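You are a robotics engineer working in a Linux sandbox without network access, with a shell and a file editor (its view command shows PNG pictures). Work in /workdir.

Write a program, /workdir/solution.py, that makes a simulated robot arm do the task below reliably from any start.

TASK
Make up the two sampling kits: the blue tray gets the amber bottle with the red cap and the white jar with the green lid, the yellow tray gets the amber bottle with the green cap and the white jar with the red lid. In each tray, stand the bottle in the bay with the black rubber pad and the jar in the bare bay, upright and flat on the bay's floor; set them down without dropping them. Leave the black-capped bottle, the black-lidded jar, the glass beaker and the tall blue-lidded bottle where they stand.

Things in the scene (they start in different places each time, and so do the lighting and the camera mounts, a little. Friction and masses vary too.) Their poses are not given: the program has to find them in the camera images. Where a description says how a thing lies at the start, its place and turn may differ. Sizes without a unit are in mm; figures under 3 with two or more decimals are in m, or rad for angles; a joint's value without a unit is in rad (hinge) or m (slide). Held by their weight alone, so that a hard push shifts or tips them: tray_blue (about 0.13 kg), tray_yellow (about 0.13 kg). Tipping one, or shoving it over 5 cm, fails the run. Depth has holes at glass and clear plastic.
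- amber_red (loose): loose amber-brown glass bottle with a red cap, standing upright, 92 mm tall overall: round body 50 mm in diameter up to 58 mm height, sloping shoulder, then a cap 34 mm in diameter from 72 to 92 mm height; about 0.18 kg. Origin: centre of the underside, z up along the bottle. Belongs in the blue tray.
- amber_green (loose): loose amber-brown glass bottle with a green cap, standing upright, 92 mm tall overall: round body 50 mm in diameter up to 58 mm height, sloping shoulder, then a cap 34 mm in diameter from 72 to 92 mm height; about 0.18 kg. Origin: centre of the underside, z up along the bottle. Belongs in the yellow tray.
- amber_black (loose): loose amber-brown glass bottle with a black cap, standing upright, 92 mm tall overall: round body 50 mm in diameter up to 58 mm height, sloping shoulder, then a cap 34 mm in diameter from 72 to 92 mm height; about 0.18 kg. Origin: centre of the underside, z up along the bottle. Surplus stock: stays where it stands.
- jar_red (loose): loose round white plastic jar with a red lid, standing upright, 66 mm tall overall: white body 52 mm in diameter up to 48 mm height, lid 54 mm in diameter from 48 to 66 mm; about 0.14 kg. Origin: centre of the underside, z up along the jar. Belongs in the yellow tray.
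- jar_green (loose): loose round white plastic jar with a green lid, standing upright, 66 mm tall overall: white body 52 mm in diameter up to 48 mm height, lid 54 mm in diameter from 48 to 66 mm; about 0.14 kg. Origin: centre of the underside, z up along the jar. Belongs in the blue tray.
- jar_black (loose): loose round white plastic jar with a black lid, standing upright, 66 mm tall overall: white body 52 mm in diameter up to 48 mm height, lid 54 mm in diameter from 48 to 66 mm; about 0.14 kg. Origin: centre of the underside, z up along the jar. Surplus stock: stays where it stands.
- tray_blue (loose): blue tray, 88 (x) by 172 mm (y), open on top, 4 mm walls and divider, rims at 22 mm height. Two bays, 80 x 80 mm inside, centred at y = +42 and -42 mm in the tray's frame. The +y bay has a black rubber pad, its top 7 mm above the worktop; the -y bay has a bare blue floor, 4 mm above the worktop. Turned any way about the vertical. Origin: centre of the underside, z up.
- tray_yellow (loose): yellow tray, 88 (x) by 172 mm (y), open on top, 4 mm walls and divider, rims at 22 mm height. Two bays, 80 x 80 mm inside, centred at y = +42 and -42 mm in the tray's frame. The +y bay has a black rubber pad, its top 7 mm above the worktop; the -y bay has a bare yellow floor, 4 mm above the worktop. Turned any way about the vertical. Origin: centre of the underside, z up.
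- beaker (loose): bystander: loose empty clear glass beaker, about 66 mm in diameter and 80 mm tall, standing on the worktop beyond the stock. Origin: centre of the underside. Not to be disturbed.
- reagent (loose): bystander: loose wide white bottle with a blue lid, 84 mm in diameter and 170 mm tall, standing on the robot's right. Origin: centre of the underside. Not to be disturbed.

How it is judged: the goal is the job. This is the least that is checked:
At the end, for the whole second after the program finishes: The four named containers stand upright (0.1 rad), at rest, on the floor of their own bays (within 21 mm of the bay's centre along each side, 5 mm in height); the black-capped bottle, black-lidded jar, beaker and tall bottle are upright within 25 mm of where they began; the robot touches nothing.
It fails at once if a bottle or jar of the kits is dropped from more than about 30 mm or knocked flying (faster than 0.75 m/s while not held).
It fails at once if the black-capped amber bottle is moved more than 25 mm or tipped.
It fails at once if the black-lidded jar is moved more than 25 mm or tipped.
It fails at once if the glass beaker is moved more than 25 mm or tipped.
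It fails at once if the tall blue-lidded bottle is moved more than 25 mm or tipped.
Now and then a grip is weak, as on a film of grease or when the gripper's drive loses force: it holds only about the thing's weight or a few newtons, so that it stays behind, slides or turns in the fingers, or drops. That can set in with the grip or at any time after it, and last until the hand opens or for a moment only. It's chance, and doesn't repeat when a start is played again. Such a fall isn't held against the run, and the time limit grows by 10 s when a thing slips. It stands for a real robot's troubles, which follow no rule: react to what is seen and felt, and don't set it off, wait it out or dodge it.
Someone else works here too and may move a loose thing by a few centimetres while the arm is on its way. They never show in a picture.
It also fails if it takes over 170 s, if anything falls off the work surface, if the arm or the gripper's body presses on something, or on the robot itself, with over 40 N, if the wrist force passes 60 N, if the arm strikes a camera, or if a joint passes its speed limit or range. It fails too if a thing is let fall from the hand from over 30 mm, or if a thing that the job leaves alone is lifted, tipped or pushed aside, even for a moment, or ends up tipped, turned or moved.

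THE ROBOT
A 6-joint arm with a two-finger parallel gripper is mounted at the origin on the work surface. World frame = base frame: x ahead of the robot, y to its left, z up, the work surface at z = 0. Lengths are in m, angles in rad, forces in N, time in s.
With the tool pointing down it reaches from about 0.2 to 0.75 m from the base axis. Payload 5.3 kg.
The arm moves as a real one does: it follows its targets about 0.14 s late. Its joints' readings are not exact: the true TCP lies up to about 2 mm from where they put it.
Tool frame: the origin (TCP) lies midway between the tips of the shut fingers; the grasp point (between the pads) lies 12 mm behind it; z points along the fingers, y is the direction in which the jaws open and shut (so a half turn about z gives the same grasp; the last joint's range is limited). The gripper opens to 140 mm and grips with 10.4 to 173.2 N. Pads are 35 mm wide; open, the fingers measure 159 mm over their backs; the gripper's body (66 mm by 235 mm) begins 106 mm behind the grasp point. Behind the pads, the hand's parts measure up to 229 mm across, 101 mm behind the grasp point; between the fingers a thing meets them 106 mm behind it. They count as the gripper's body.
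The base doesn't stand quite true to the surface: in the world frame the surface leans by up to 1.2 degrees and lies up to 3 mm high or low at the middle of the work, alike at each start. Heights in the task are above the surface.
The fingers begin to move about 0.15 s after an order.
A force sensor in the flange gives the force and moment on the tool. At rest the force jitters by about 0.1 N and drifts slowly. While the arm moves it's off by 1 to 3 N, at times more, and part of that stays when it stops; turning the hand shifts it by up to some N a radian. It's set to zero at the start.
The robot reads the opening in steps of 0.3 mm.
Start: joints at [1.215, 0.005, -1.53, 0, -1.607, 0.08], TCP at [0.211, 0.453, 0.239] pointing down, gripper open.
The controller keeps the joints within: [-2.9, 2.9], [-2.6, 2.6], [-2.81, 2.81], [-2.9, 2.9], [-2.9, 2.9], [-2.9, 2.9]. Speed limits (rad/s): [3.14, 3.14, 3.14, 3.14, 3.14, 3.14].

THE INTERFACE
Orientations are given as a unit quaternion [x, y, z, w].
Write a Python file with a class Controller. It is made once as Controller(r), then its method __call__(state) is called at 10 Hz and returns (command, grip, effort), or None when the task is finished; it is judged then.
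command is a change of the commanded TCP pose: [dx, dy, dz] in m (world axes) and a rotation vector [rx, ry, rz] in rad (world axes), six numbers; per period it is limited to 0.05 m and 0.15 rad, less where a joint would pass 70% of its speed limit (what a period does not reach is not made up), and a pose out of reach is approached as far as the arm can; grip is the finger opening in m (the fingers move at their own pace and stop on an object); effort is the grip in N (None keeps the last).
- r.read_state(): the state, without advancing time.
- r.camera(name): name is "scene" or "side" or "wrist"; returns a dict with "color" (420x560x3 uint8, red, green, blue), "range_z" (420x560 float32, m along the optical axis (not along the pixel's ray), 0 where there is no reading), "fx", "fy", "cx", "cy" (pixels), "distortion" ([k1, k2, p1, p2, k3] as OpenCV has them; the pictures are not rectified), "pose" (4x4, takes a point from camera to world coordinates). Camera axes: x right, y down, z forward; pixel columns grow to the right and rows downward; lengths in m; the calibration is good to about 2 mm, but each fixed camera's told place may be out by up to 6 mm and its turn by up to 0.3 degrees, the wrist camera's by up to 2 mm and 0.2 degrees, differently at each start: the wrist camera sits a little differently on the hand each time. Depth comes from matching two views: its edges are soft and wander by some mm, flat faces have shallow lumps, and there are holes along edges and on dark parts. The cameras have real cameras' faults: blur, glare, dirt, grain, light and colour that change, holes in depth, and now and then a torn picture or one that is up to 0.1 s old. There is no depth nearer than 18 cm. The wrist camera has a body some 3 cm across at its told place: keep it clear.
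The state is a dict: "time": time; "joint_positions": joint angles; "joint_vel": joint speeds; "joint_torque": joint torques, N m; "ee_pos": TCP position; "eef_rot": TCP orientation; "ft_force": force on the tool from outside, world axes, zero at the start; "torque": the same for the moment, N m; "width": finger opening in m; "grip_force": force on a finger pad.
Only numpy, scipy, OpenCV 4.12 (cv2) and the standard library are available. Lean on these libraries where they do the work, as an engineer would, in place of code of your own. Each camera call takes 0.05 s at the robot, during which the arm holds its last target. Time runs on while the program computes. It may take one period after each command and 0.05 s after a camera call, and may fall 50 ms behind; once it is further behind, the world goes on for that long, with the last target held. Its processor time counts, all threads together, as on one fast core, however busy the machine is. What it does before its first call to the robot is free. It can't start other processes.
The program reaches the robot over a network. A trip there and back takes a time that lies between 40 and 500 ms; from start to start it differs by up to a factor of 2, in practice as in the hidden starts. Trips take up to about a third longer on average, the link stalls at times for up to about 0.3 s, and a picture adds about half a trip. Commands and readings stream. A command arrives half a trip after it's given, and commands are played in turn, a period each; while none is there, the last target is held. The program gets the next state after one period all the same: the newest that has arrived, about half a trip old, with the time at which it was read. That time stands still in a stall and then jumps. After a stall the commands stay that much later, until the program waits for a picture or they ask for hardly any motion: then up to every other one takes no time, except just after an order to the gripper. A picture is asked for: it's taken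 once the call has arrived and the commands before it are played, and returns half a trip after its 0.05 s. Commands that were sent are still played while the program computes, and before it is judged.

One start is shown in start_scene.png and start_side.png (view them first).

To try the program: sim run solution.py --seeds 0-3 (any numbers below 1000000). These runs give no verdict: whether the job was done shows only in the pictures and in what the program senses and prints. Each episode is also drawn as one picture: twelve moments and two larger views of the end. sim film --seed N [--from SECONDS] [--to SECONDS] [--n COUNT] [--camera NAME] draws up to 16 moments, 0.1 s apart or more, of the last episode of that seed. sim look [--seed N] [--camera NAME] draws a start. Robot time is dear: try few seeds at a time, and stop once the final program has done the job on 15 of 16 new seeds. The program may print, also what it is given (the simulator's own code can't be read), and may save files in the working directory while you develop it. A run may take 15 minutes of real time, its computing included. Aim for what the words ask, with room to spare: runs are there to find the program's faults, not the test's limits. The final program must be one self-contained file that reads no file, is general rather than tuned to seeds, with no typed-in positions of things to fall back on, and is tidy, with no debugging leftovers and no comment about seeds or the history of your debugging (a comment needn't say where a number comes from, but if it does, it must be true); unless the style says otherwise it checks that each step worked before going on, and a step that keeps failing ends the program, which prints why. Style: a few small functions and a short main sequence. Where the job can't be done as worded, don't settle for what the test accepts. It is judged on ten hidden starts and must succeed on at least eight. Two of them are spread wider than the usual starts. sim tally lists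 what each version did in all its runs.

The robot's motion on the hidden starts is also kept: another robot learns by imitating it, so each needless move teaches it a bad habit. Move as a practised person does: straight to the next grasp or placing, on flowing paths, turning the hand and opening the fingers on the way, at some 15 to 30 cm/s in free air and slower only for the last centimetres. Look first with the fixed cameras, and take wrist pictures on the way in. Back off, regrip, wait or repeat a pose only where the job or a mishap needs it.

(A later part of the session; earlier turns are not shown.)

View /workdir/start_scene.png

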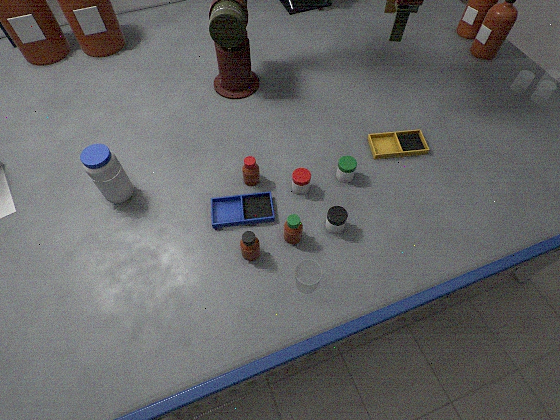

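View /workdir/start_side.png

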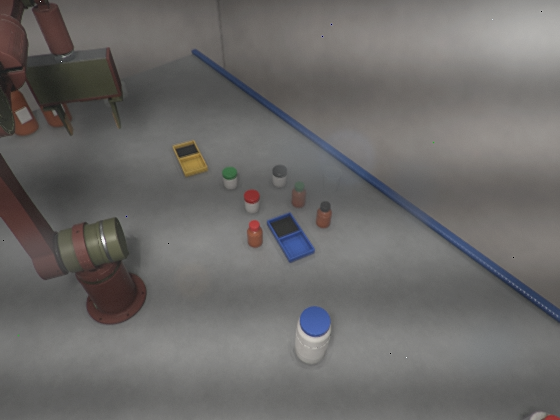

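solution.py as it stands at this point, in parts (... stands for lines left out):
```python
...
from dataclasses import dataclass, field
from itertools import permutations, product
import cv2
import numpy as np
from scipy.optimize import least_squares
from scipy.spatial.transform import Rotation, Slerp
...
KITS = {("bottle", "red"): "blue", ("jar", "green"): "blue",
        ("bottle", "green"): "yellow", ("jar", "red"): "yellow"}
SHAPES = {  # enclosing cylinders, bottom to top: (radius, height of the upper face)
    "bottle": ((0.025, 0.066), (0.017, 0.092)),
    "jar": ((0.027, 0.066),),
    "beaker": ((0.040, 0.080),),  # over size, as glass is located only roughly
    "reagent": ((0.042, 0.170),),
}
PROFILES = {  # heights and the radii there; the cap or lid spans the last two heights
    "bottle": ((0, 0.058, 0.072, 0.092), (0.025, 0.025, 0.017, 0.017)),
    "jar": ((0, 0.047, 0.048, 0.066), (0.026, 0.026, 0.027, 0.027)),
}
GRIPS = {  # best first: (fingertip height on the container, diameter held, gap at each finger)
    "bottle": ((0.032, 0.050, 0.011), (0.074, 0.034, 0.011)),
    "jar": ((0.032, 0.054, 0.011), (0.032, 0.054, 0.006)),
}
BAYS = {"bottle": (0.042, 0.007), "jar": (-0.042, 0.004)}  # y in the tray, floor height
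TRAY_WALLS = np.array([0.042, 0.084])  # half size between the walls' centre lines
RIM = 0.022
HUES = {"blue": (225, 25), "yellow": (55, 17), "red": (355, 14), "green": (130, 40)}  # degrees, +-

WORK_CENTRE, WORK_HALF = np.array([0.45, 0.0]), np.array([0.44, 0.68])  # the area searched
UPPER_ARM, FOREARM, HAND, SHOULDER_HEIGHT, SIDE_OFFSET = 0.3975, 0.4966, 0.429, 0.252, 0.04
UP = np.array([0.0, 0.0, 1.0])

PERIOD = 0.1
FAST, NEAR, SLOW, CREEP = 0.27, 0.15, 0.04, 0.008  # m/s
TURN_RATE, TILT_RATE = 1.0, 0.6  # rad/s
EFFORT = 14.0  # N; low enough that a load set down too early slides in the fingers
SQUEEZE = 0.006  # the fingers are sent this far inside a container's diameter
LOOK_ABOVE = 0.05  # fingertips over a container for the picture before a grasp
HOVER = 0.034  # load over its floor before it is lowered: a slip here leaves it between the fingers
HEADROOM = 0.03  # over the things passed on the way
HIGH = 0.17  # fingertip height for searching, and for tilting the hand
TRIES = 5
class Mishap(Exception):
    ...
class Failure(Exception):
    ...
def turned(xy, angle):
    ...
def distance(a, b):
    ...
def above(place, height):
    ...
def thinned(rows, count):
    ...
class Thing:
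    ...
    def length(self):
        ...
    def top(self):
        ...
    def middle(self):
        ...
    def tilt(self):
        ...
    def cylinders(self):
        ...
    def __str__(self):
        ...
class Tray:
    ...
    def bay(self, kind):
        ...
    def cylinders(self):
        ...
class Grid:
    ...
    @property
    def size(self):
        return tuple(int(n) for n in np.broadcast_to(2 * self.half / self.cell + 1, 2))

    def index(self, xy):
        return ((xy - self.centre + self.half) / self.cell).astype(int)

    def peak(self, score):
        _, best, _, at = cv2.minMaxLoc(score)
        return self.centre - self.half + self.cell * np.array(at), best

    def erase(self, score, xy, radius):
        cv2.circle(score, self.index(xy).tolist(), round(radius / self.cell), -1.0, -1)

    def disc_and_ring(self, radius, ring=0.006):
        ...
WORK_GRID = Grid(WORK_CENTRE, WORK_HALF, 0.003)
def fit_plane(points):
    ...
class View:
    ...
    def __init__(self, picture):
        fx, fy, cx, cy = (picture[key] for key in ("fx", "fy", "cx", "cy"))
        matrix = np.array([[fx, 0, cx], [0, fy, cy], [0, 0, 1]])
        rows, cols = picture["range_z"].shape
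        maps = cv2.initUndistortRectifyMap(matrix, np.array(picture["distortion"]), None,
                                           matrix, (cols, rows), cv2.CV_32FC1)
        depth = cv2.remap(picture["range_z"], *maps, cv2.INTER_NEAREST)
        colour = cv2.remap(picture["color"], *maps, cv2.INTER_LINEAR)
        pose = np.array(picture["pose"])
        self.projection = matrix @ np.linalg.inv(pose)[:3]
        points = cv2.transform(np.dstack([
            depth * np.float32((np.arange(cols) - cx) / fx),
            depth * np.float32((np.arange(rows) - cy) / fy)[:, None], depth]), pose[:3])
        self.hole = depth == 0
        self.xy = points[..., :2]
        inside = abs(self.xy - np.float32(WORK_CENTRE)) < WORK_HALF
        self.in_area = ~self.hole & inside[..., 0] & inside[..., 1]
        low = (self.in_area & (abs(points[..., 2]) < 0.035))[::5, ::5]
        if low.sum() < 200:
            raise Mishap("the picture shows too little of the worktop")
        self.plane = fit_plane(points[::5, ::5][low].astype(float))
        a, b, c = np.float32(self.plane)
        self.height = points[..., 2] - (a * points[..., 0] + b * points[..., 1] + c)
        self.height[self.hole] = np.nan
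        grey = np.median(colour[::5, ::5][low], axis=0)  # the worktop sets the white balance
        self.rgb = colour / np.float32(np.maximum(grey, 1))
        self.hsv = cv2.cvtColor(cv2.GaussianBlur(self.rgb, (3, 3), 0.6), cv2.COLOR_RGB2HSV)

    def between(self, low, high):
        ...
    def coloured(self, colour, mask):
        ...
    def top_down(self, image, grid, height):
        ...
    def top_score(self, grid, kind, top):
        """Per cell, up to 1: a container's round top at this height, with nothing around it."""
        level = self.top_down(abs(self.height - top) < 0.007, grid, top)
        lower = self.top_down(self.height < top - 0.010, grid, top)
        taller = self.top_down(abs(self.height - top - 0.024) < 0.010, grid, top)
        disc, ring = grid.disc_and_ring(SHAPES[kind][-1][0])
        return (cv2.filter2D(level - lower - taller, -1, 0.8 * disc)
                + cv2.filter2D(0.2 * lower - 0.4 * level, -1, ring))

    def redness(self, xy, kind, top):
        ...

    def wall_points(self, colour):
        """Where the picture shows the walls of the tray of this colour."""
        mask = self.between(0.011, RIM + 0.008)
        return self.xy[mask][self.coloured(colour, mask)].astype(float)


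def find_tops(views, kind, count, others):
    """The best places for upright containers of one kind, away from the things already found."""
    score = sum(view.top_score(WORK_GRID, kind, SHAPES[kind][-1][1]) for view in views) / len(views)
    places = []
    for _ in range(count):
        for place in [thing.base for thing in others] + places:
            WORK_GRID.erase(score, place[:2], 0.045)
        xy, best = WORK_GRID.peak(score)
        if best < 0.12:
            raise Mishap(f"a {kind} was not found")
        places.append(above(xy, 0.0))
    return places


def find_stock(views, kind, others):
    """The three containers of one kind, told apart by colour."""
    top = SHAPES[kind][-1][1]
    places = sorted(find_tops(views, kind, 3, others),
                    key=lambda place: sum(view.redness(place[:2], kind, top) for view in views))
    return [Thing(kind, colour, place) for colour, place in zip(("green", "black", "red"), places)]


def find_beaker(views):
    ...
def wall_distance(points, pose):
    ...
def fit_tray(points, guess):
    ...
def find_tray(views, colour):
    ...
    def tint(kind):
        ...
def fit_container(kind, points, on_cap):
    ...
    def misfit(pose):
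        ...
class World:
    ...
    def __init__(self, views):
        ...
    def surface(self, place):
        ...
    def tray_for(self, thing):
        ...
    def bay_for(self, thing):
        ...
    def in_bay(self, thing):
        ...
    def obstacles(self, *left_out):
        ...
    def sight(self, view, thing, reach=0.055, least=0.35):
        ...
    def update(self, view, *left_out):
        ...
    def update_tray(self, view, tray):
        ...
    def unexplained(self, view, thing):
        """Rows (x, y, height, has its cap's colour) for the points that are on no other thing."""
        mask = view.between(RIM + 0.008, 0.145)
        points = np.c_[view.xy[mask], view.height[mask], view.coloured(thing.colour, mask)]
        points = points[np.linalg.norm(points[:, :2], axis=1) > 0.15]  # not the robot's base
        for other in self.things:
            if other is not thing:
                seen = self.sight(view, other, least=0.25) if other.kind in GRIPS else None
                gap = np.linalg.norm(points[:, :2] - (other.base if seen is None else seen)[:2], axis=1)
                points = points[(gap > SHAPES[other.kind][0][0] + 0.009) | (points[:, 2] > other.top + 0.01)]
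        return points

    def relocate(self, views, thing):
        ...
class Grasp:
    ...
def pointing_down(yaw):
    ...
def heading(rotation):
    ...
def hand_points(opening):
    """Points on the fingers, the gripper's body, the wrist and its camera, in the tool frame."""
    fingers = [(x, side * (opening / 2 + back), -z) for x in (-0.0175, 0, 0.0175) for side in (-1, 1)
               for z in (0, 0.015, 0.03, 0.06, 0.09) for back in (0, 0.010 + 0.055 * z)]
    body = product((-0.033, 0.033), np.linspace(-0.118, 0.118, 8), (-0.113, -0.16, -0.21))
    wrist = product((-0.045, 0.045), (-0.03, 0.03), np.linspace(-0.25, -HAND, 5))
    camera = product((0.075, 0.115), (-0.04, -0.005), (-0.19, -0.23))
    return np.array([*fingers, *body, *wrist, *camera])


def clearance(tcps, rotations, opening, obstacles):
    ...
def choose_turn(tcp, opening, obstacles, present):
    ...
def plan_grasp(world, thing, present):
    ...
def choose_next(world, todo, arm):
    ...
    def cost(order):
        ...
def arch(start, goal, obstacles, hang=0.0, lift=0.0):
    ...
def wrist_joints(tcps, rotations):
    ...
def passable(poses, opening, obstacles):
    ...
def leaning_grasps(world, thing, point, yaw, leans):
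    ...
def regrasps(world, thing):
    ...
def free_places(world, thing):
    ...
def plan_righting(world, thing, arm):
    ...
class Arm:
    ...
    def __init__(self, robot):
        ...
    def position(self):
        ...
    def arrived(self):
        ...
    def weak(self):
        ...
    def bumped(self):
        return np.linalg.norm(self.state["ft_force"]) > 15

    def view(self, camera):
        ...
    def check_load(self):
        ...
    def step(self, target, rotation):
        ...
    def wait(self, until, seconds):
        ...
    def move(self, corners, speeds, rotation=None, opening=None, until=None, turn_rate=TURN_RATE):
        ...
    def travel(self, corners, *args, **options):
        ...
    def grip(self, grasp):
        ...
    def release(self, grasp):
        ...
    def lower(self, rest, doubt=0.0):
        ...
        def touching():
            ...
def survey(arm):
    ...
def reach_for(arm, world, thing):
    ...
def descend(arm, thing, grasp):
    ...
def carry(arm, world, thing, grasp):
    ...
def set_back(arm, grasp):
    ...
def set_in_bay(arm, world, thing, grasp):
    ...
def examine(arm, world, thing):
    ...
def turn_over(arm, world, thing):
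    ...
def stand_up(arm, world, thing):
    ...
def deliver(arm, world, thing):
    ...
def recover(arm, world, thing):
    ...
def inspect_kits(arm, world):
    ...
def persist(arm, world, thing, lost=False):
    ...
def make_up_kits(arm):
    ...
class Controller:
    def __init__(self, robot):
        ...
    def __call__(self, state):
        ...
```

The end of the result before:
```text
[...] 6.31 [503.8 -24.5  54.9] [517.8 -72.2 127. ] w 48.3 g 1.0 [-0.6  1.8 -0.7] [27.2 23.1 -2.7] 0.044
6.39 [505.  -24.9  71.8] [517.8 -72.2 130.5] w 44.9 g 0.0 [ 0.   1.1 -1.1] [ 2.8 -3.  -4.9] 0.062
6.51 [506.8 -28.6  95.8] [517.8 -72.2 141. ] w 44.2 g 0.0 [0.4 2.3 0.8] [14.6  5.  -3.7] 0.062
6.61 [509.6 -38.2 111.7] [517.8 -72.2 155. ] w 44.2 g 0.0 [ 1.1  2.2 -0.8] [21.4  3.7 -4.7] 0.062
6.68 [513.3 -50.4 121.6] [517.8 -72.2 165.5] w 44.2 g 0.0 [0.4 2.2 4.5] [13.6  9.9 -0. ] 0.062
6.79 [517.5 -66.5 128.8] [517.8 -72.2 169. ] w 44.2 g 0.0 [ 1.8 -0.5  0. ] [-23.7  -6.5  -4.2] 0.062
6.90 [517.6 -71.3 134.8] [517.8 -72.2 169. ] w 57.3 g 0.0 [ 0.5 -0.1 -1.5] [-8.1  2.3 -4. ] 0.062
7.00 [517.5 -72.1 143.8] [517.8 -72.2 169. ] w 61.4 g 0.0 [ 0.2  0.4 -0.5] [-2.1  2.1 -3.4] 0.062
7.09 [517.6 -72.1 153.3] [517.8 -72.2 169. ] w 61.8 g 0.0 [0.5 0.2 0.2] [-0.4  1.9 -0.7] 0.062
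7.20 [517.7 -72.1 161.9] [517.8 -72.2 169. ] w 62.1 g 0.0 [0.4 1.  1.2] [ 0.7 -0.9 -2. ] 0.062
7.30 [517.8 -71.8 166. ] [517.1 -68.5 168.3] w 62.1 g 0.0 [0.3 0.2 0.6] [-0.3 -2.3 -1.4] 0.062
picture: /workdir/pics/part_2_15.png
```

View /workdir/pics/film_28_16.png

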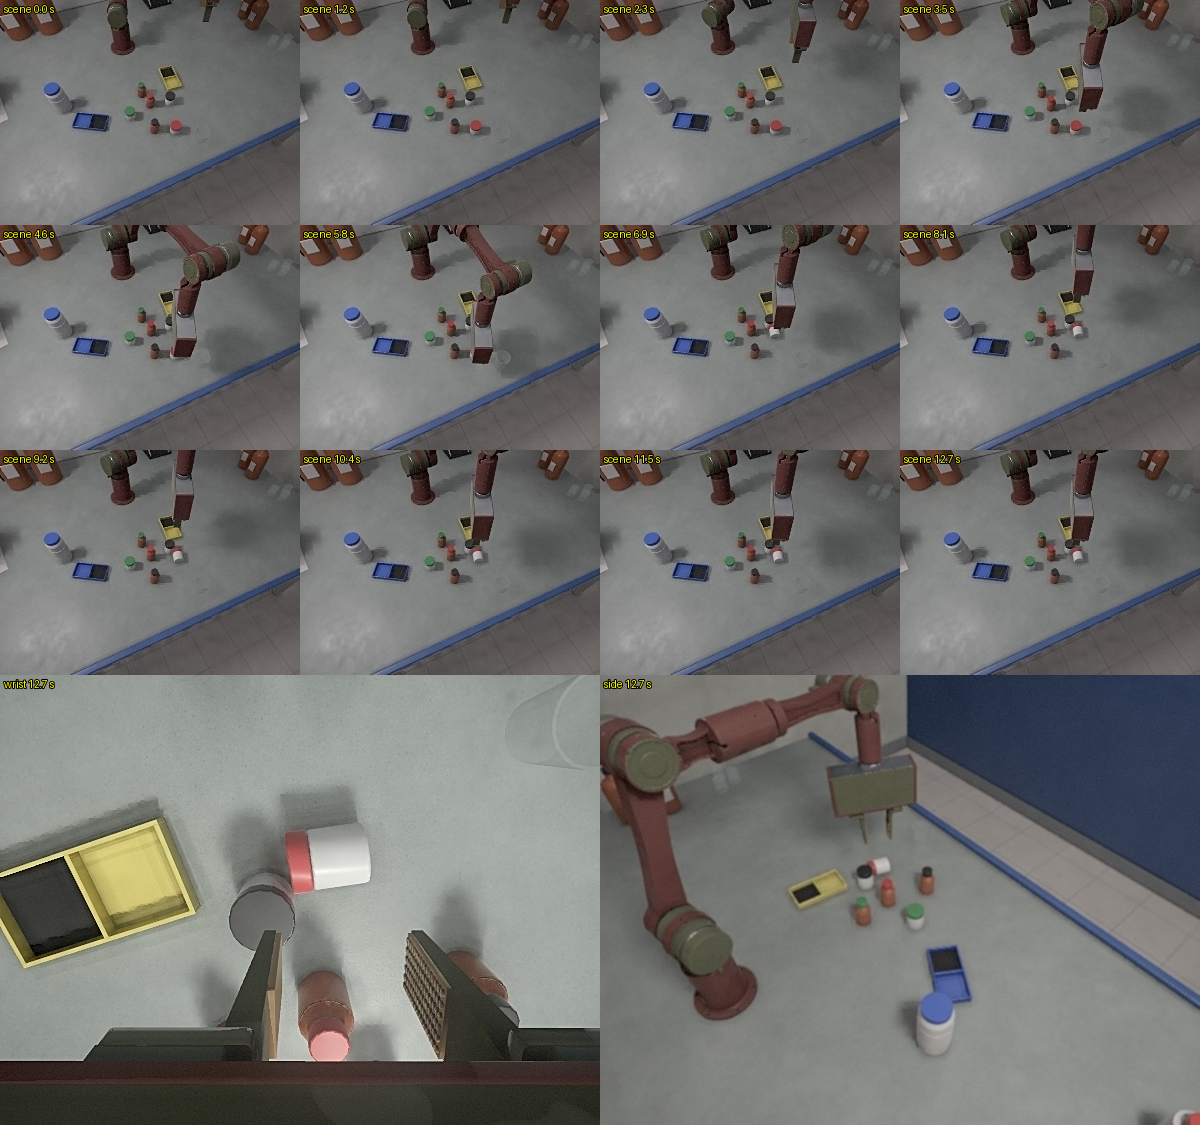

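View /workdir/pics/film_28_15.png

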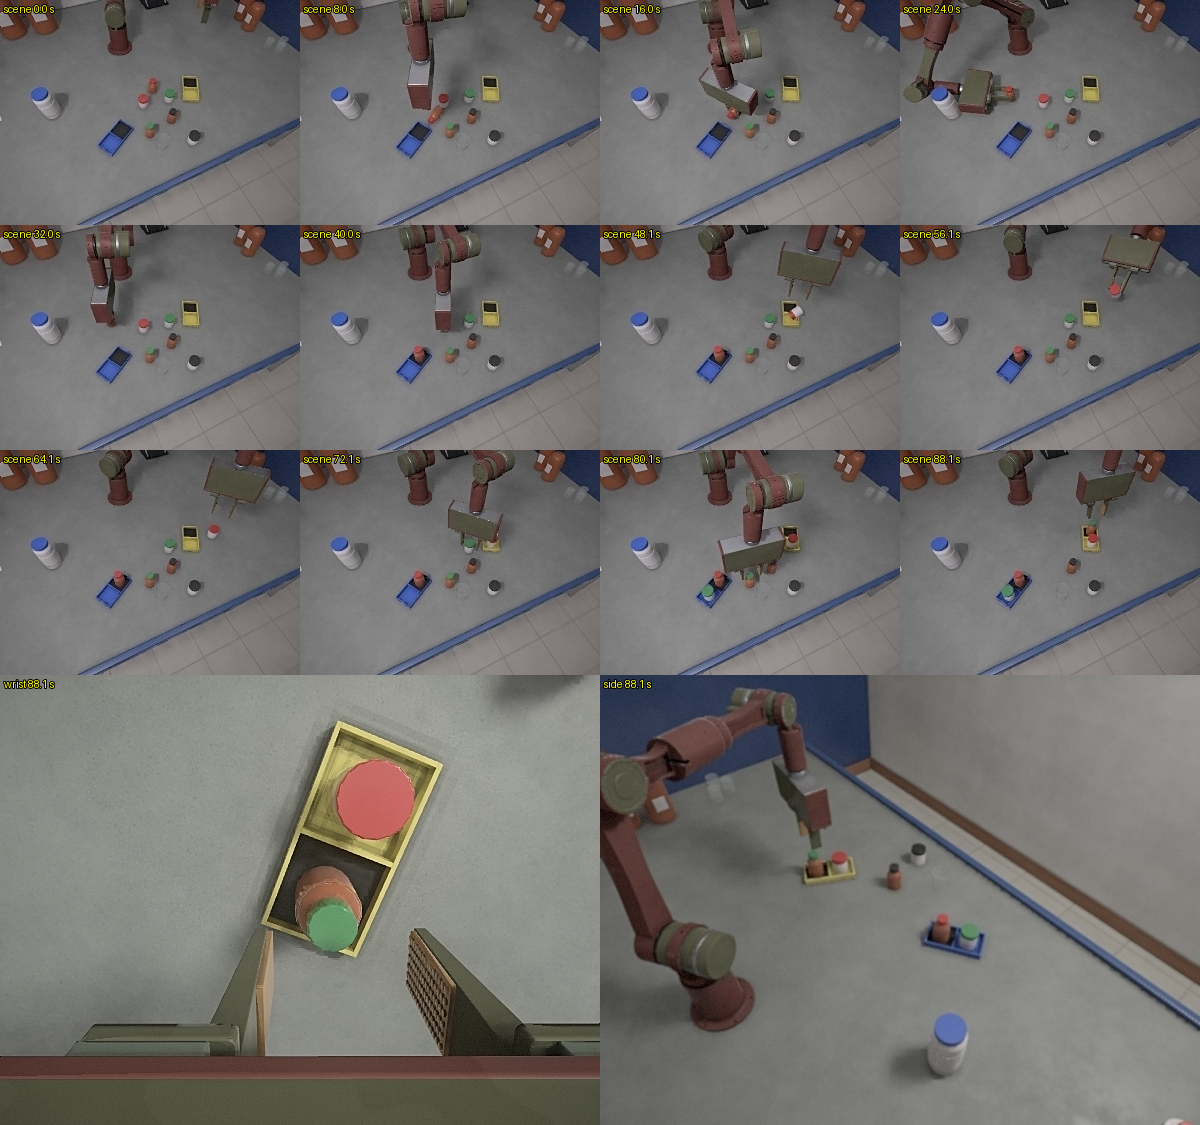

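```bash
cd /workdir; python3 - <<'E'
s=open('solution.py').read()
def rep(a,b):
    global s
    assert s.count(a)==1,a
    s=s.replace(a,b)
rep("""    wrist = product((-0.045, 0.045), (-0.03, 0.03), np.linspace(-0.25, -HAND, 5))
""","""    link = product((-0.045, 0.045), (-0.04, 0.04), (-0.25, -0.29, -0.33))
    wrist = product((-0.06, 0.06), (-0.09, -0.03, 0.03, 0.09), (0.06 - HAND, -HAND, -0.06 - HAND))
""")
rep("*body, *wrist","*body, *link, *wrist")
rep('["ft_force"]) > 15','["ft_force"]) > 20')
open('solution.py','w').write(s)
E
cat > t4.py <<'E'
import pickle,glob,sys,numpy as np,cv2
from solution import *
seen=[]
for f in sorted(glob.glob('data/[r]_*')):
    log,pics=pickle.load(open(f,'rb'));key=tuple(np.round(pics[0][1]['pose'][:3,3],4))
    if key in seen: continue
    seen.append(key);vs=[View(pics[k][1]) for k in(0,1)];w=World(vs);o=f[-12:-4]
    for kind,n in(('reagent',1),('bottle',3),('jar',3)):
        sc=sum(v.top_score(WORK_GRID,kind,SHAPES[kind][-1][1]) for v in vs)/2
        for t in w.things:
            if t.kind=='reagent'!=kind or (kind=='jar' and t.kind=='bottle'): WORK_GRID.erase(sc,t.base[:2],.045)
        b=[]
        for i in range(n+1): xy,s=WORK_GRID.peak(sc);b.append(s);WORK_GRID.erase(sc,xy,.045)
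        o+=f' {kind[0]} {b[-2]:.2f}/{b[-1]:.2f}'
    h=np.mean([v.top_down(v.hole,WORK_GRID,z) for v in vs for z in(.005,.04,.075)],0);sc=cv2.filter2D(h,-1,WORK_GRID.disc_and_ring(.033)[0]);xy,s=WORK_GRID.peak(sc);WORK_GRID.erase(sc,xy,.08)
    o+=f' bk {s:.2f}/{WORK_GRID.peak(sc)[1]:.2f} x{xy[0]:.2f}'
    o+=' red %.2f'%min(abs(sum(v.redness(t.base[:2],t.kind,t.top) for v in vs)) for t in w.kit)
    for c,tr in w.trays.items():
        def tint(kind):
            r,g,b=np.mean([v.top_down(v.rgb,Grid(tr.bay(kind)[:2],.018,.003),.006) for v in vs],(0,1,2));return (b-r if c=='blue' else r-b)+.3*g
        cl=[v.wall_points(c) for v in vs]
        o+=f' {c[0]} n{[len(p) for p in cl]} out{sum((np.linalg.norm(p-tr.pose[:2],axis=1)>.11).sum() for p in cl)} dt{tint("jar")-tint("bottle"):.2f}'
    v=vs[0];m=(v.height>.011)&(v.height<.03)&(abs(v.xy[...,1])<.6)&(v.xy[...,0]>.8);o+=' rail %.3f'%np.percentile(v.xy[m][v.coloured('blue',m)][:,0],2)
    st=[t for t in w.things if t.kind in GRIPS]
    o+=' gap %.0f room %.0f'%(1000*min(distance(a.base,b.base) for a in st for b in st if a is not b),1000*min(plan_grasp(w,t,pointing_down(0.)).room for t in w.kit))
    print(o)
E
python3 t4.py
```

```text
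17333625 r 0.57/-0.03 b 0.36/0.14 j 0.57/0.05 bk 0.90/0.27 x0.78 red 0.38 b n[491, 246] out0 dt0.73 y n[542, 351] out1 dt1.08 rail 0.918 gap 84 room 32
17335609 r 0.54/0.02 b 0.31/0.14 j 0.50/0.02 bk 0.86/0.21 x0.74 red 0.37 b n[476, 293] out0 dt1.06 y n[559, 491] out0 dt1.25 rail 0.922 gap 79 room 18
17335832 r 0.59/-0.05 b 0.46/0.16 j 0.65/0.01 bk 0.86/0.26 x0.80 red 0.35 b n[514, 300] out0 dt0.73 y n[505, 437] out0 dt1.12 rail 0.921 gap 85 room 31
17337223 r 0.57/-0.01 b 0.51/0.17 j 0.64/0.02 bk 0.82/0.24 x0.77 red 0.42 b n[567, 504] out4 dt0.85 y n[486, 150] out0 dt1.05 rail 0.919 gap 81 room 20
17852196 r 0.56/-0.02 b 0.24/0.11 j 0.51/0.02 bk 0.85/0.26 x0.81 red 0.41 b n[488, 255] out0 dt0.63 y n[485, 454] out3 dt1.14 rail 0.917 gap 86 room 18
17853265 r 0.50/-0.03 b 0.23/0.08 j 0.30/0.05 bk 0.91/0.24 x0.77 red 0.47 b n[507, 175] out0 dt0.81 y n[640, 456] out4 dt1.10 rail 0.921 gap 86 room 26
17854999 r 0.55/-0.05 b 0.22/0.15 j 0.45/0.03 bk 0.86/0.23 x0.78 red 0.48 b n[692, 473] out1 dt0.74 y n[539, 381] out0 dt1.09 rail 0.918 gap 88 room 26
17855184 r 0.54/-0.02 b 0.32/0.17 j 0.54/-0.02 bk 0.78/0.27 x0.82 red 0.44 b n[545, 289] out0 dt0.67 y n[511, 328] out0 dt1.22 rail 0.924 gap 81 room 18
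17871142 r 0.50/-0.01 b 0.22/0.08 j 0.36/0.04 bk 0.90/0.20 x0.75 red 0.46 b n[427, 288] out0 dt0.69 y n[546, 481] out0 dt1.06 rail 0.927 gap 92 room 17
17872041 r 0.59/-0.03 b 0.17/0.07 j 0.49/0.05 bk 0.90/0.25 x0.78 red 0.45 b n[587, 494] out0 dt0.77 y n[333, 287] out0 dt0.95 rail 0.919 gap 93 room 25
17911671 r 0.56/-0.03 b 0.40/0.07 j 0.61/-0.00 bk 0.82/0.24 x0.76 red 0.46 b n[549, 312] out2 dt0.94 y n[479, 491] out0 dt0.99 rail 0.916 gap 85 room 19
17912369 r 0.52/0.01 b 0.23/0.04 j 0.42/0.02 bk 0.84/0.21 x0.75 red 0.34 b n[527, 430] out0 dt0.69 y n[538, 353] out1 dt0.95 rail 0.924 gap 86 room 19
Traceback (most recent call last):
  File "/workdir/t4.py", line 7, in <module>
    seen.append(key);vs=[View(pics[k][1]) for k in(0,1)];w=World(vs);o=f[-12:-4]
                                                           ~~~~~^^^^
  File "/workdir/solution.py", line 353, in __init__
    self.things += find_stock(views, "bottle", self.things)
                   ~~~~~~~~~~^^^^^^^^^^^^^^^^^^^^^^^^^^^^^^
  File "/workdir/solution.py", line 258, in find_stock
    places = sorted(find_tops(views, kind, 3, others),
                    ~~~~~~~~~^^^^^^^^^^^^^^^^^^^^^^^^
  File "/workdir/solution.py", line 250, in find_tops
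    raise Mishap(f"a {kind} was not found")
solution.Mishap: a bottle was not found
```

```bash
cd /workdir; python3 - <<'E'
s=open('solution.py').read()
i=s.index("def find_tops");j=s.index("def find_stock")
s=s[:i]+'''def find_tops(views, kind, count, others):
    """The best places for upright containers of one kind, away from the things already found."""
    scores = [view.top_score(WORK_GRID, kind, SHAPES[kind][-1][1]) for view in views]
    slack = cv2.getStructuringElement(cv2.MORPH_ELLIPSE, (9, 9))  # the cameras disagree a little
    agreed = np.mean([cv2.dilate(np.maximum(score, 0), slack) for score in scores], axis=0)
    places = []
    for _ in range(count):
        for place in [thing.base for thing in others] + places:
            WORK_GRID.erase(agreed, place[:2], 0.045)
        xy, best = WORK_GRID.peak(agreed)
        if best < 0.27:
            raise Mishap(f"a {kind} was not found")
        peaks, heights = zip(*[WORK_GRID.peak(score, xy, 0.024) for score in scores])
        places.append(above(np.average(peaks, axis=0, weights=np.maximum(heights, 0) ** 2), 0.0))
    return places


'''+s[j:]
a='''    def peak(self, score):
        _, best, _, at = cv2.minMaxLoc(score)
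'''
assert a in s
s=s.replace(a,'''    def peak(self, score, near=None, radius=None):
        """Place and value of the best score, anywhere or within a radius of a place."""
        mask = None
        if near is not None:
            mask = cv2.circle(np.zeros(score.shape, np.uint8), self.index(near).tolist(),
                              round(radius / self.cell), 1, -1)
        _, best, _, at = cv2.minMaxLoc(score, mask)
''')
open('solution.py','w').write(s)
t=open('t4.py').read()
t=t.replace("sc=sum(v.top_score(WORK_GRID,kind,SHAPES[kind][-1][1]) for v in vs)/2","sc=sum(cv2.dilate(np.maximum(v.top_score(WORK_GRID,kind,SHAPES[kind][-1][1]),0),cv2.getStructuringElement(cv2.MORPH_ELLIPSE,(9,9))) for v in vs)/2")
t=t.replace("    print(o)","""    b0={t:t.base.copy() for t in w.things};v=View(pics[[i for i,p in enumerate(pics) if p[0]=='wrist'][0]][1]);sn=w.update(v);o+=' err '+str([round(1000*distance(t.base,b0[t])) for t in sn])
    print(o)""")
open('t4.py','w').write(t)
E
python3 t4.py
```

```text
17333625 r 0.60/0.07 b 0.51/0.23 j 0.61/0.07 bk 0.90/0.27 x0.78 red 0.38 b n[491, 246] out0 dt0.73 y n[542, 351] out1 dt1.08 rail 0.918 gap 88 room 28 err [8, 3]
17335609 r 0.60/0.12 b 0.46/0.22 j 0.70/0.06 bk 0.86/0.21 x0.74 red 0.39 b n[476, 293] out0 dt1.06 y n[559, 491] out0 dt1.25 rail 0.922 gap 78 room 18 err [9, 7, 8]
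17335832 r 0.60/0.11 b 0.46/0.21 j 0.65/0.06 bk 0.86/0.26 x0.80 red 0.35 b n[514, 300] out0 dt0.73 y n[505, 437] out0 dt1.12 rail 0.921 gap 86 room 32 err [6, 12, 5]
17337223 r 0.59/0.09 b 0.54/0.25 j 0.68/0.04 bk 0.82/0.24 x0.77 red 0.42 b n[567, 504] out4 dt0.85 y n[486, 150] out0 dt1.05 rail 0.919 gap 83 room 18 err [5, 2, 2]
17852196 r 0.58/0.11 b 0.34/0.22 j 0.66/0.05 bk 0.85/0.26 x0.81 red 0.41 b n[488, 255] out0 dt0.63 y n[485, 454] out3 dt1.14 rail 0.917 gap 86 room 18 err [7, 6, 11, 6]
17853265 r 0.60/0.15 b 0.50/0.26 j 0.48/0.07 bk 0.91/0.24 x0.77 red 0.49 b n[507, 175] out0 dt0.81 y n[640, 456] out4 dt1.10 rail 0.921 gap 90 room 23 err [12, 14]
17854999 r 0.59/0.10 b 0.44/0.19 j 0.60/0.10 bk 0.86/0.23 x0.78 red 0.48 b n[692, 473] out1 dt0.74 y n[539, 381] out0 dt1.09 rail 0.918 gap 90 room 26 err [5, 3, 5, 2, 5]
17855184 r 0.58/0.19 b 0.39/0.29 j 0.60/0.07 bk 0.78/0.27 x0.82 red 0.44 b n[545, 289] out0 dt0.67 y n[511, 328] out0 dt1.22 rail 0.924 gap 83 room 18 err [5, 12, 8, 5]
17871142 r 0.63/0.13 b 0.48/0.22 j 0.58/0.07 bk 0.90/0.20 x0.75 red 0.45 b n[427, 288] out0 dt0.69 y n[546, 481] out0 dt1.06 rail 0.927 gap 92 room 18 err [9, 13, 9, 16]
17872041 r 0.61/0.11 b 0.30/0.25 j 0.65/0.06 bk 0.90/0.25 x0.78 red 0.40 b n[587, 494] out0 dt0.77 y n[333, 287] out0 dt0.95 rail 0.919 gap 90 room 21 err [5]
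17911671 r 0.56/0.09 b 0.42/0.19 j 0.64/0.05 bk 0.82/0.24 x0.76 red 0.47 b n[549, 312] out2 dt0.94 y n[479, 491] out0 dt0.99 rail 0.916 gap 85 room 18 err [6, 5]
17912369 r 0.56/0.12 b 0.36/0.22 j 0.62/0.05 bk 0.84/0.21 x0.75 red 0.34 b n[527, 430] out0 dt0.69 y n[538, 353] out1 dt0.95 rail 0.924 gap 85 room 19 err [8, 4]
Traceback (most recent call last):
  File "/workdir/t4.py", line 7, in <module>
    seen.append(key);vs=[View(pics[k][1]) for k in(0,1)];w=World(vs);o=f[-12:-4]
                                                           ~~~~~^^^^
  File "/workdir/solution.py", line 361, in __init__
    self.things += find_stock(views, "bottle", self.things)
                   ~~~~~~~~~~^^^^^^^^^^^^^^^^^^^^^^^^^^^^^^
  File "/workdir/solution.py", line 266, in find_stock
    places = sorted(find_tops(views, kind, 3, others),
                    ~~~~~~~~~^^^^^^^^^^^^^^^^^^^^^^^^
  File "/workdir/solution.py", line 257, in find_tops
    raise Mishap(f"a {kind} was not found")
solution.Mishap: a bottle was not found
```

```bash
cd /workdir; cat > t5.py <<'E'
import pickle,numpy as np,cv2
from solution import *
rows=[]
for f in('17912663','17872041','17852196'):
    log,pics=pickle.load(open(f'data/r_{f}.pkl','rb'));print([p[0] for p in pics[:5]]);row=[]
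    for k in(0,1):
        v=View(pics[k][1]);p=v.projection@[.58,0,.05,1];u,w=(p[:2]/p[2]).astype(int);sl=np.s_[w-55:w+55,u-65:u+65]
        h=cv2.applyColorMap(np.clip(np.nan_to_num(v.height)/.11*255,0,255).astype('u1'),cv2.COLORMAP_TURBO);h[v.hole]=0
        row+=[cv2.resize(x[sl],None,fx=3.5,fy=3.5,interpolation=0) for x in(pics[k][1]['color'][...,::-1],h)]
        sc=v.top_score(WORK_GRID,'bottle',.092);o=[]
        for i in range(5): xy,s=WORK_GRID.peak(sc);o.append((np.round(xy*1000).tolist(),round(s,2)));WORK_GRID.erase(sc,xy,.045)
        print(o)
    rows.append(np.hstack(row))
cv2.imwrite('pics/w.png',np.vstack(rows))
E
python3 t5.py
```

View /workdir/pics/w.png

```text
['scene', 'side', 'scene', 'side', 'wrist']
[([655.0, -11.0], 0.7), ([433.0, -104.0], 0.68), ([55.0, 4.0], 0.5), ([535.0, -56.0], 0.4), ([34.0, -38.0], 0.19)]
[([418.0, -110.0], 0.65), ([643.0, -26.0], 0.37), ([10.0, -50.0], 0.11), ([193.0, 634.0], 0.09), ([520.0, -62.0], 0.07)]
['scene', 'side', 'wrist', 'wrist', 'wrist']
[([481.0, 157.0], 0.65), ([541.0, -26.0], 0.64), ([655.0, 4.0], 0.57), ([52.0, -20.0], 0.5), ([52.0, 25.0], 0.34)]
[([526.0, -26.0], 0.61), ([466.0, 160.0], 0.27), ([286.0, -680.0], 0.06), ([319.0, 655.0], 0.06), ([10.0, -455.0], 0.06)]
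['scene', 'side', 'wrist', 'wrist', 'wrist']
[([442.0, 4.0], 0.64), ([673.0, 85.0], 0.56), ([541.0, 67.0], 0.46), ([40.0, -35.0], 0.4), ([55.0, 7.0], 0.34)]
[([433.0, -2.0], 0.52), ([529.0, 58.0], 0.39), ([658.0, 88.0], 0.12), ([10.0, -50.0], 0.1), ([889.0, -98.0], 0.07)]
```

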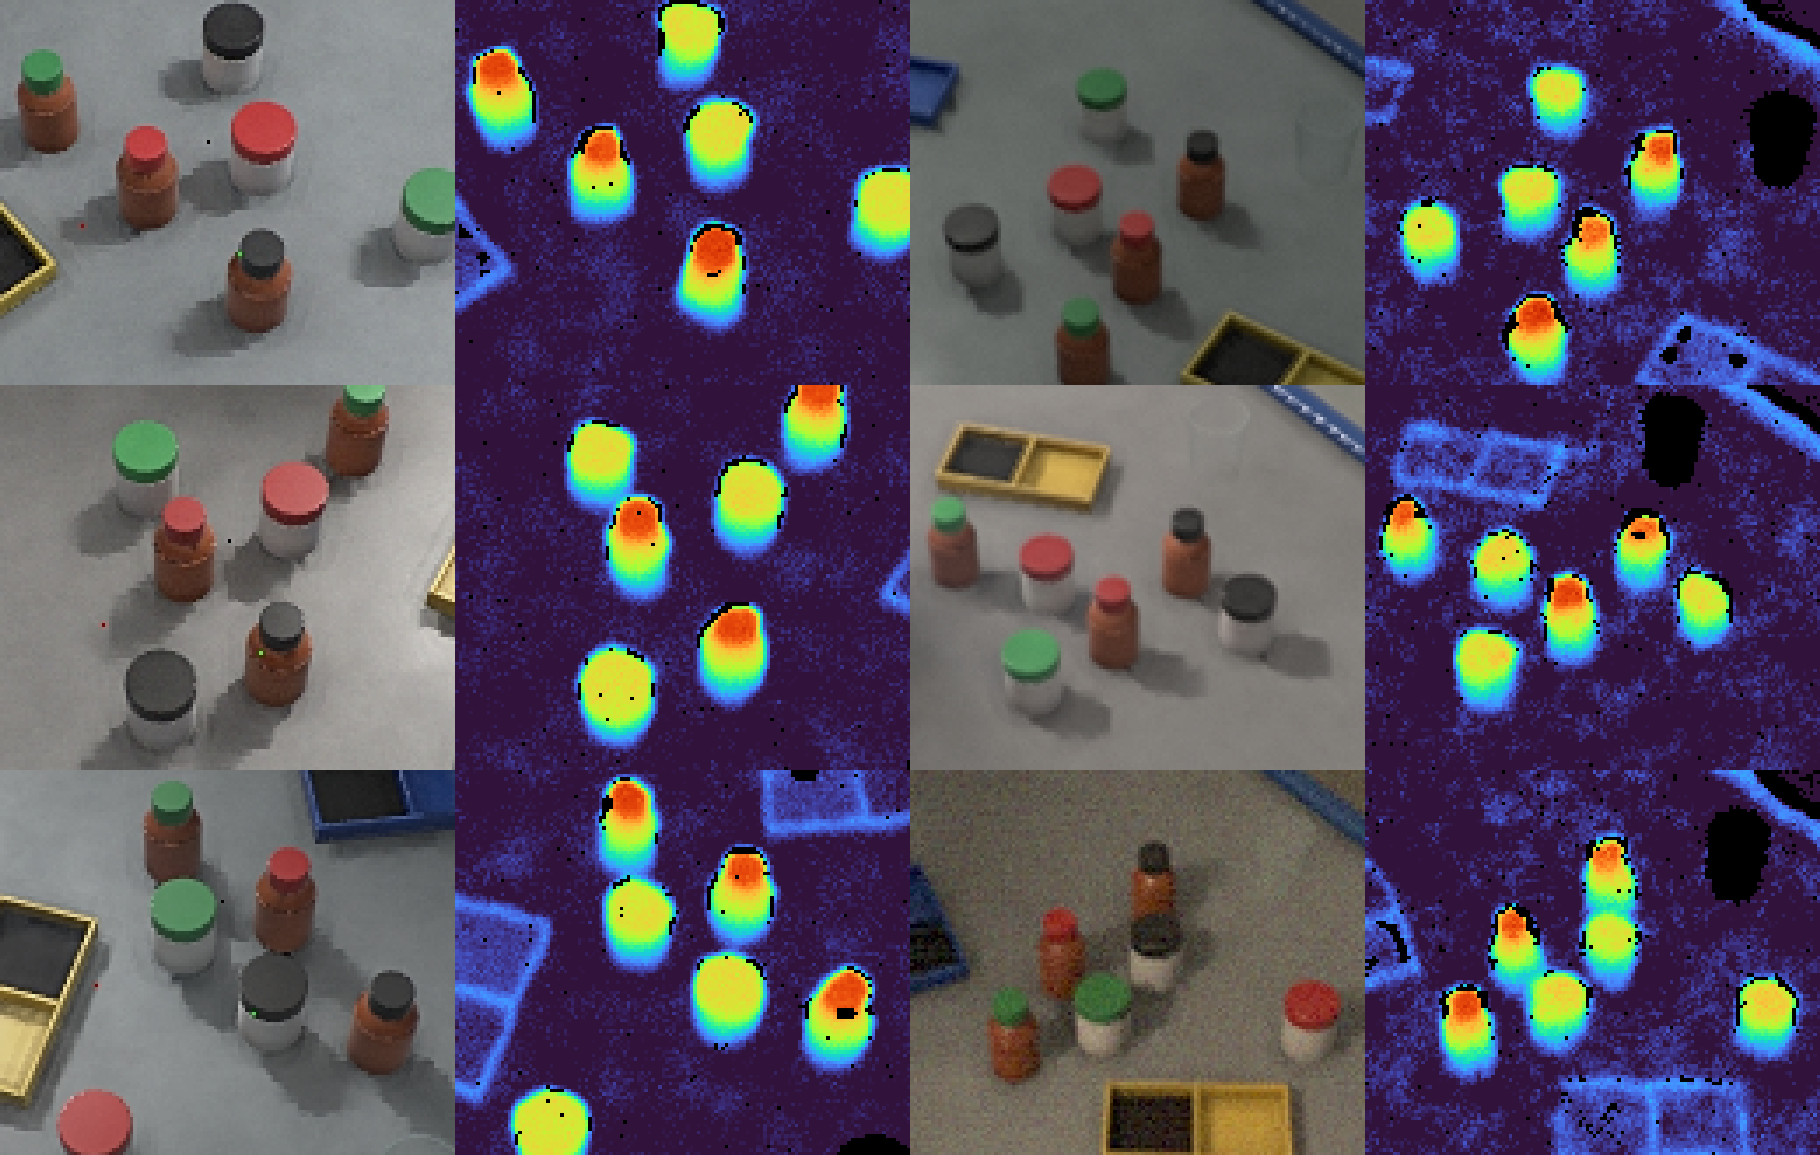

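```bash
cd /workdir; python3 - <<'E'
s=open('solution.py').read()
def rep(a,b):
    global s
    assert s.count(a)==1,a
    s=s.replace(a,b)
rep("""        self.projection = matrix""","""        self.tolerance = 0.004 + 0.010 * pose[2, 3]  # heights are less sure from further off
        self.projection = matrix""")
rep("abs(self.height - top) < 0.007,","abs(self.height - top) < self.tolerance,")
rep("self.height < top - 0.010,","self.height < top - self.tolerance - 0.003,")
rep("abs(self.height - top - 0.024) < 0.010,","abs(self.height - top - 0.026) < 0.010,")
rep("""    places = []
    for _ in range(count):""","""    WORK_GRID.erase(agreed, np.zeros(2), BASE_RADIUS)
    places = []
    for _ in range(count):""")
rep("> 0.15]  # not the robot's base","> BASE_RADIUS]")
rep("UP = np.array","BASE_RADIUS = 0.17  # what is seen within this of the origin is the robot\nUP = np.array")
rep("best < 0.27","best < 0.22")
open('solution.py','w').write(s)
t=open('t4.py').read()
t=t.replace("        b=[]","        b=[];WORK_GRID.erase(sc,np.zeros(2),.17)")
open('t4.py','w').write(t)
E
python3 t4.py
```

```text
17333625 r 0.68/0.12 b 0.67/0.29 j 0.66/0.08 bk 0.90/0.27 x0.78 red 0.39 b n[491, 246] out0 dt0.73 y n[542, 351] out1 dt1.08 rail 0.918 gap 83 room 30 err [7, 5]
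17335609 r 0.69/0.14 b 0.62/0.23 j 0.75/0.06 bk 0.86/0.21 x0.74 red 0.39 b n[476, 293] out0 dt1.06 y n[559, 491] out0 dt1.25 rail 0.922 gap 82 room 18 err [9, 7, 8]
17335832 r 0.68/0.14 b 0.58/0.24 j 0.69/0.15 bk 0.86/0.26 x0.80 red 0.35 b n[514, 300] out0 dt0.73 y n[505, 437] out0 dt1.12 rail 0.921 gap 82 room 28 err [10, 11, 5]
17337223 r 0.68/0.19 b 0.61/0.27 j 0.72/0.12 bk 0.82/0.24 x0.77 red 0.42 b n[567, 504] out4 dt0.85 y n[486, 150] out0 dt1.05 rail 0.919 gap 80 room 20 err [2, 0, 3]
17852196 r 0.69/0.10 b 0.61/0.23 j 0.72/0.06 bk 0.85/0.26 x0.81 red 0.41 b n[488, 255] out0 dt0.63 y n[485, 454] out3 dt1.14 rail 0.917 gap 84 room 17 err [9, 8, 11, 9]
17853265 r 0.68/0.16 b 0.59/0.26 j 0.68/0.07 bk 0.91/0.24 x0.77 red 0.49 b n[507, 175] out0 dt0.81 y n[640, 456] out4 dt1.10 rail 0.921 gap 87 room 25 err [12, 15]
17854999 r 0.68/0.13 b 0.62/0.27 j 0.68/0.06 bk 0.86/0.23 x0.78 red 0.48 b n[692, 473] out1 dt0.74 y n[539, 381] out0 dt1.09 rail 0.918 gap 86 room 25 err [9, 3, 3, 6, 3]
17855184 r 0.68/0.15 b 0.63/0.21 j 0.71/0.06 bk 0.78/0.27 x0.82 red 0.44 b n[545, 289] out0 dt0.67 y n[511, 328] out0 dt1.22 rail 0.924 gap 82 room 18 err [7, 10, 8, 7]
17871142 r 0.70/0.13 b 0.62/0.23 j 0.73/0.07 bk 0.90/0.20 x0.75 red 0.52 b n[427, 288] out0 dt0.69 y n[546, 481] out0 dt1.06 rail 0.927 gap 89 room 18 err [9, 13, 10, 16]
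17872041 r 0.70/0.13 b 0.62/0.26 j 0.71/0.07 bk 0.90/0.25 x0.78 red 0.42 b n[587, 494] out0 dt0.77 y n[333, 287] out0 dt0.95 rail 0.919 gap 91 room 24 err [5]
17911671 r 0.66/0.14 b 0.62/0.27 j 0.73/0.07 bk 0.82/0.24 x0.76 red 0.47 b n[549, 312] out2 dt0.94 y n[479, 491] out0 dt0.99 rail 0.916 gap 84 room 18 err [8, 6]
17912369 r 0.66/0.14 b 0.53/0.26 j 0.70/0.06 bk 0.84/0.21 x0.75 red 0.33 b n[527, 430] out0 dt0.69 y n[538, 353] out1 dt0.95 rail 0.924 gap 85 room 18 err [5, 4]
17912663 r 0.68/0.16 b 0.61/0.26 j 0.67/0.05 bk 0.83/0.22 x0.78 red 0.42 b n[396, 295] out0 dt0.86 y n[584, 464] out0 dt1.14 rail 0.920 gap 102 room 26 err [9]
17915281 r 0.68/0.09 b 0.68/0.30 j 0.67/0.08 bk 0.89/0.24 x0.75 red 0.42 b n[407, 311] out1 dt0.74 y n[592, 384] out0 dt1.17 rail 0.923 gap 79 room 19 err [7]
18133230 r 0.70/0.13 b 0.63/0.29 j 0.71/0.06 bk 0.89/0.25 x0.81 red 0.43 b n[639, 423] out0 dt0.83 y n[441, 379] out0 dt1.03 rail 0.923 gap 89 room 22 err [3, 4]
18153211 r 0.69/0.16 b 0.60/0.27 j 0.73/0.05 bk 0.87/0.23 x0.77 red 0.42 b n[487, 267] out0 dt0.78 y n[599, 368] out0 dt1.19 rail 0.925 gap 80 room 18 err [11, 9]
18163207 r 0.69/0.11 b 0.67/0.21 j 0.74/0.06 bk 0.86/0.23 x0.75 red 0.37 b n[535, 386] out7 dt0.74 y n[631, 326] out0 dt1.02 rail 0.924 gap 81 room 21 err [3, 2, 5, 8]
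18169813 r 0.69/0.15 b 0.60/0.24 j 0.71/0.08 bk 0.90/0.23 x0.76 red 0.54 b n[625, 353] out0 dt0.95 y n[587, 227] out1 dt1.24 rail 0.919 gap 80 room 19 err [3, 2, 2, 3]
18173236 r 0.71/0.13 b 0.66/0.26 j 0.71/0.07 bk 0.83/0.23 x0.76 red 0.47 b n[696, 456] out6 dt1.11 y n[448, 286] out0 dt1.21 rail 0.921 gap 109 room 24 err [5, 5, 8]
18198346 r 0.72/0.11 b 0.61/0.25 j 0.71/0.08 bk 0.81/0.28 x0.81 red 0.47 b n[596, 454] out0 dt0.78 y n[401, 313] out0 dt1.13 rail 0.916 gap 81 room 32 err [5, 7]
```

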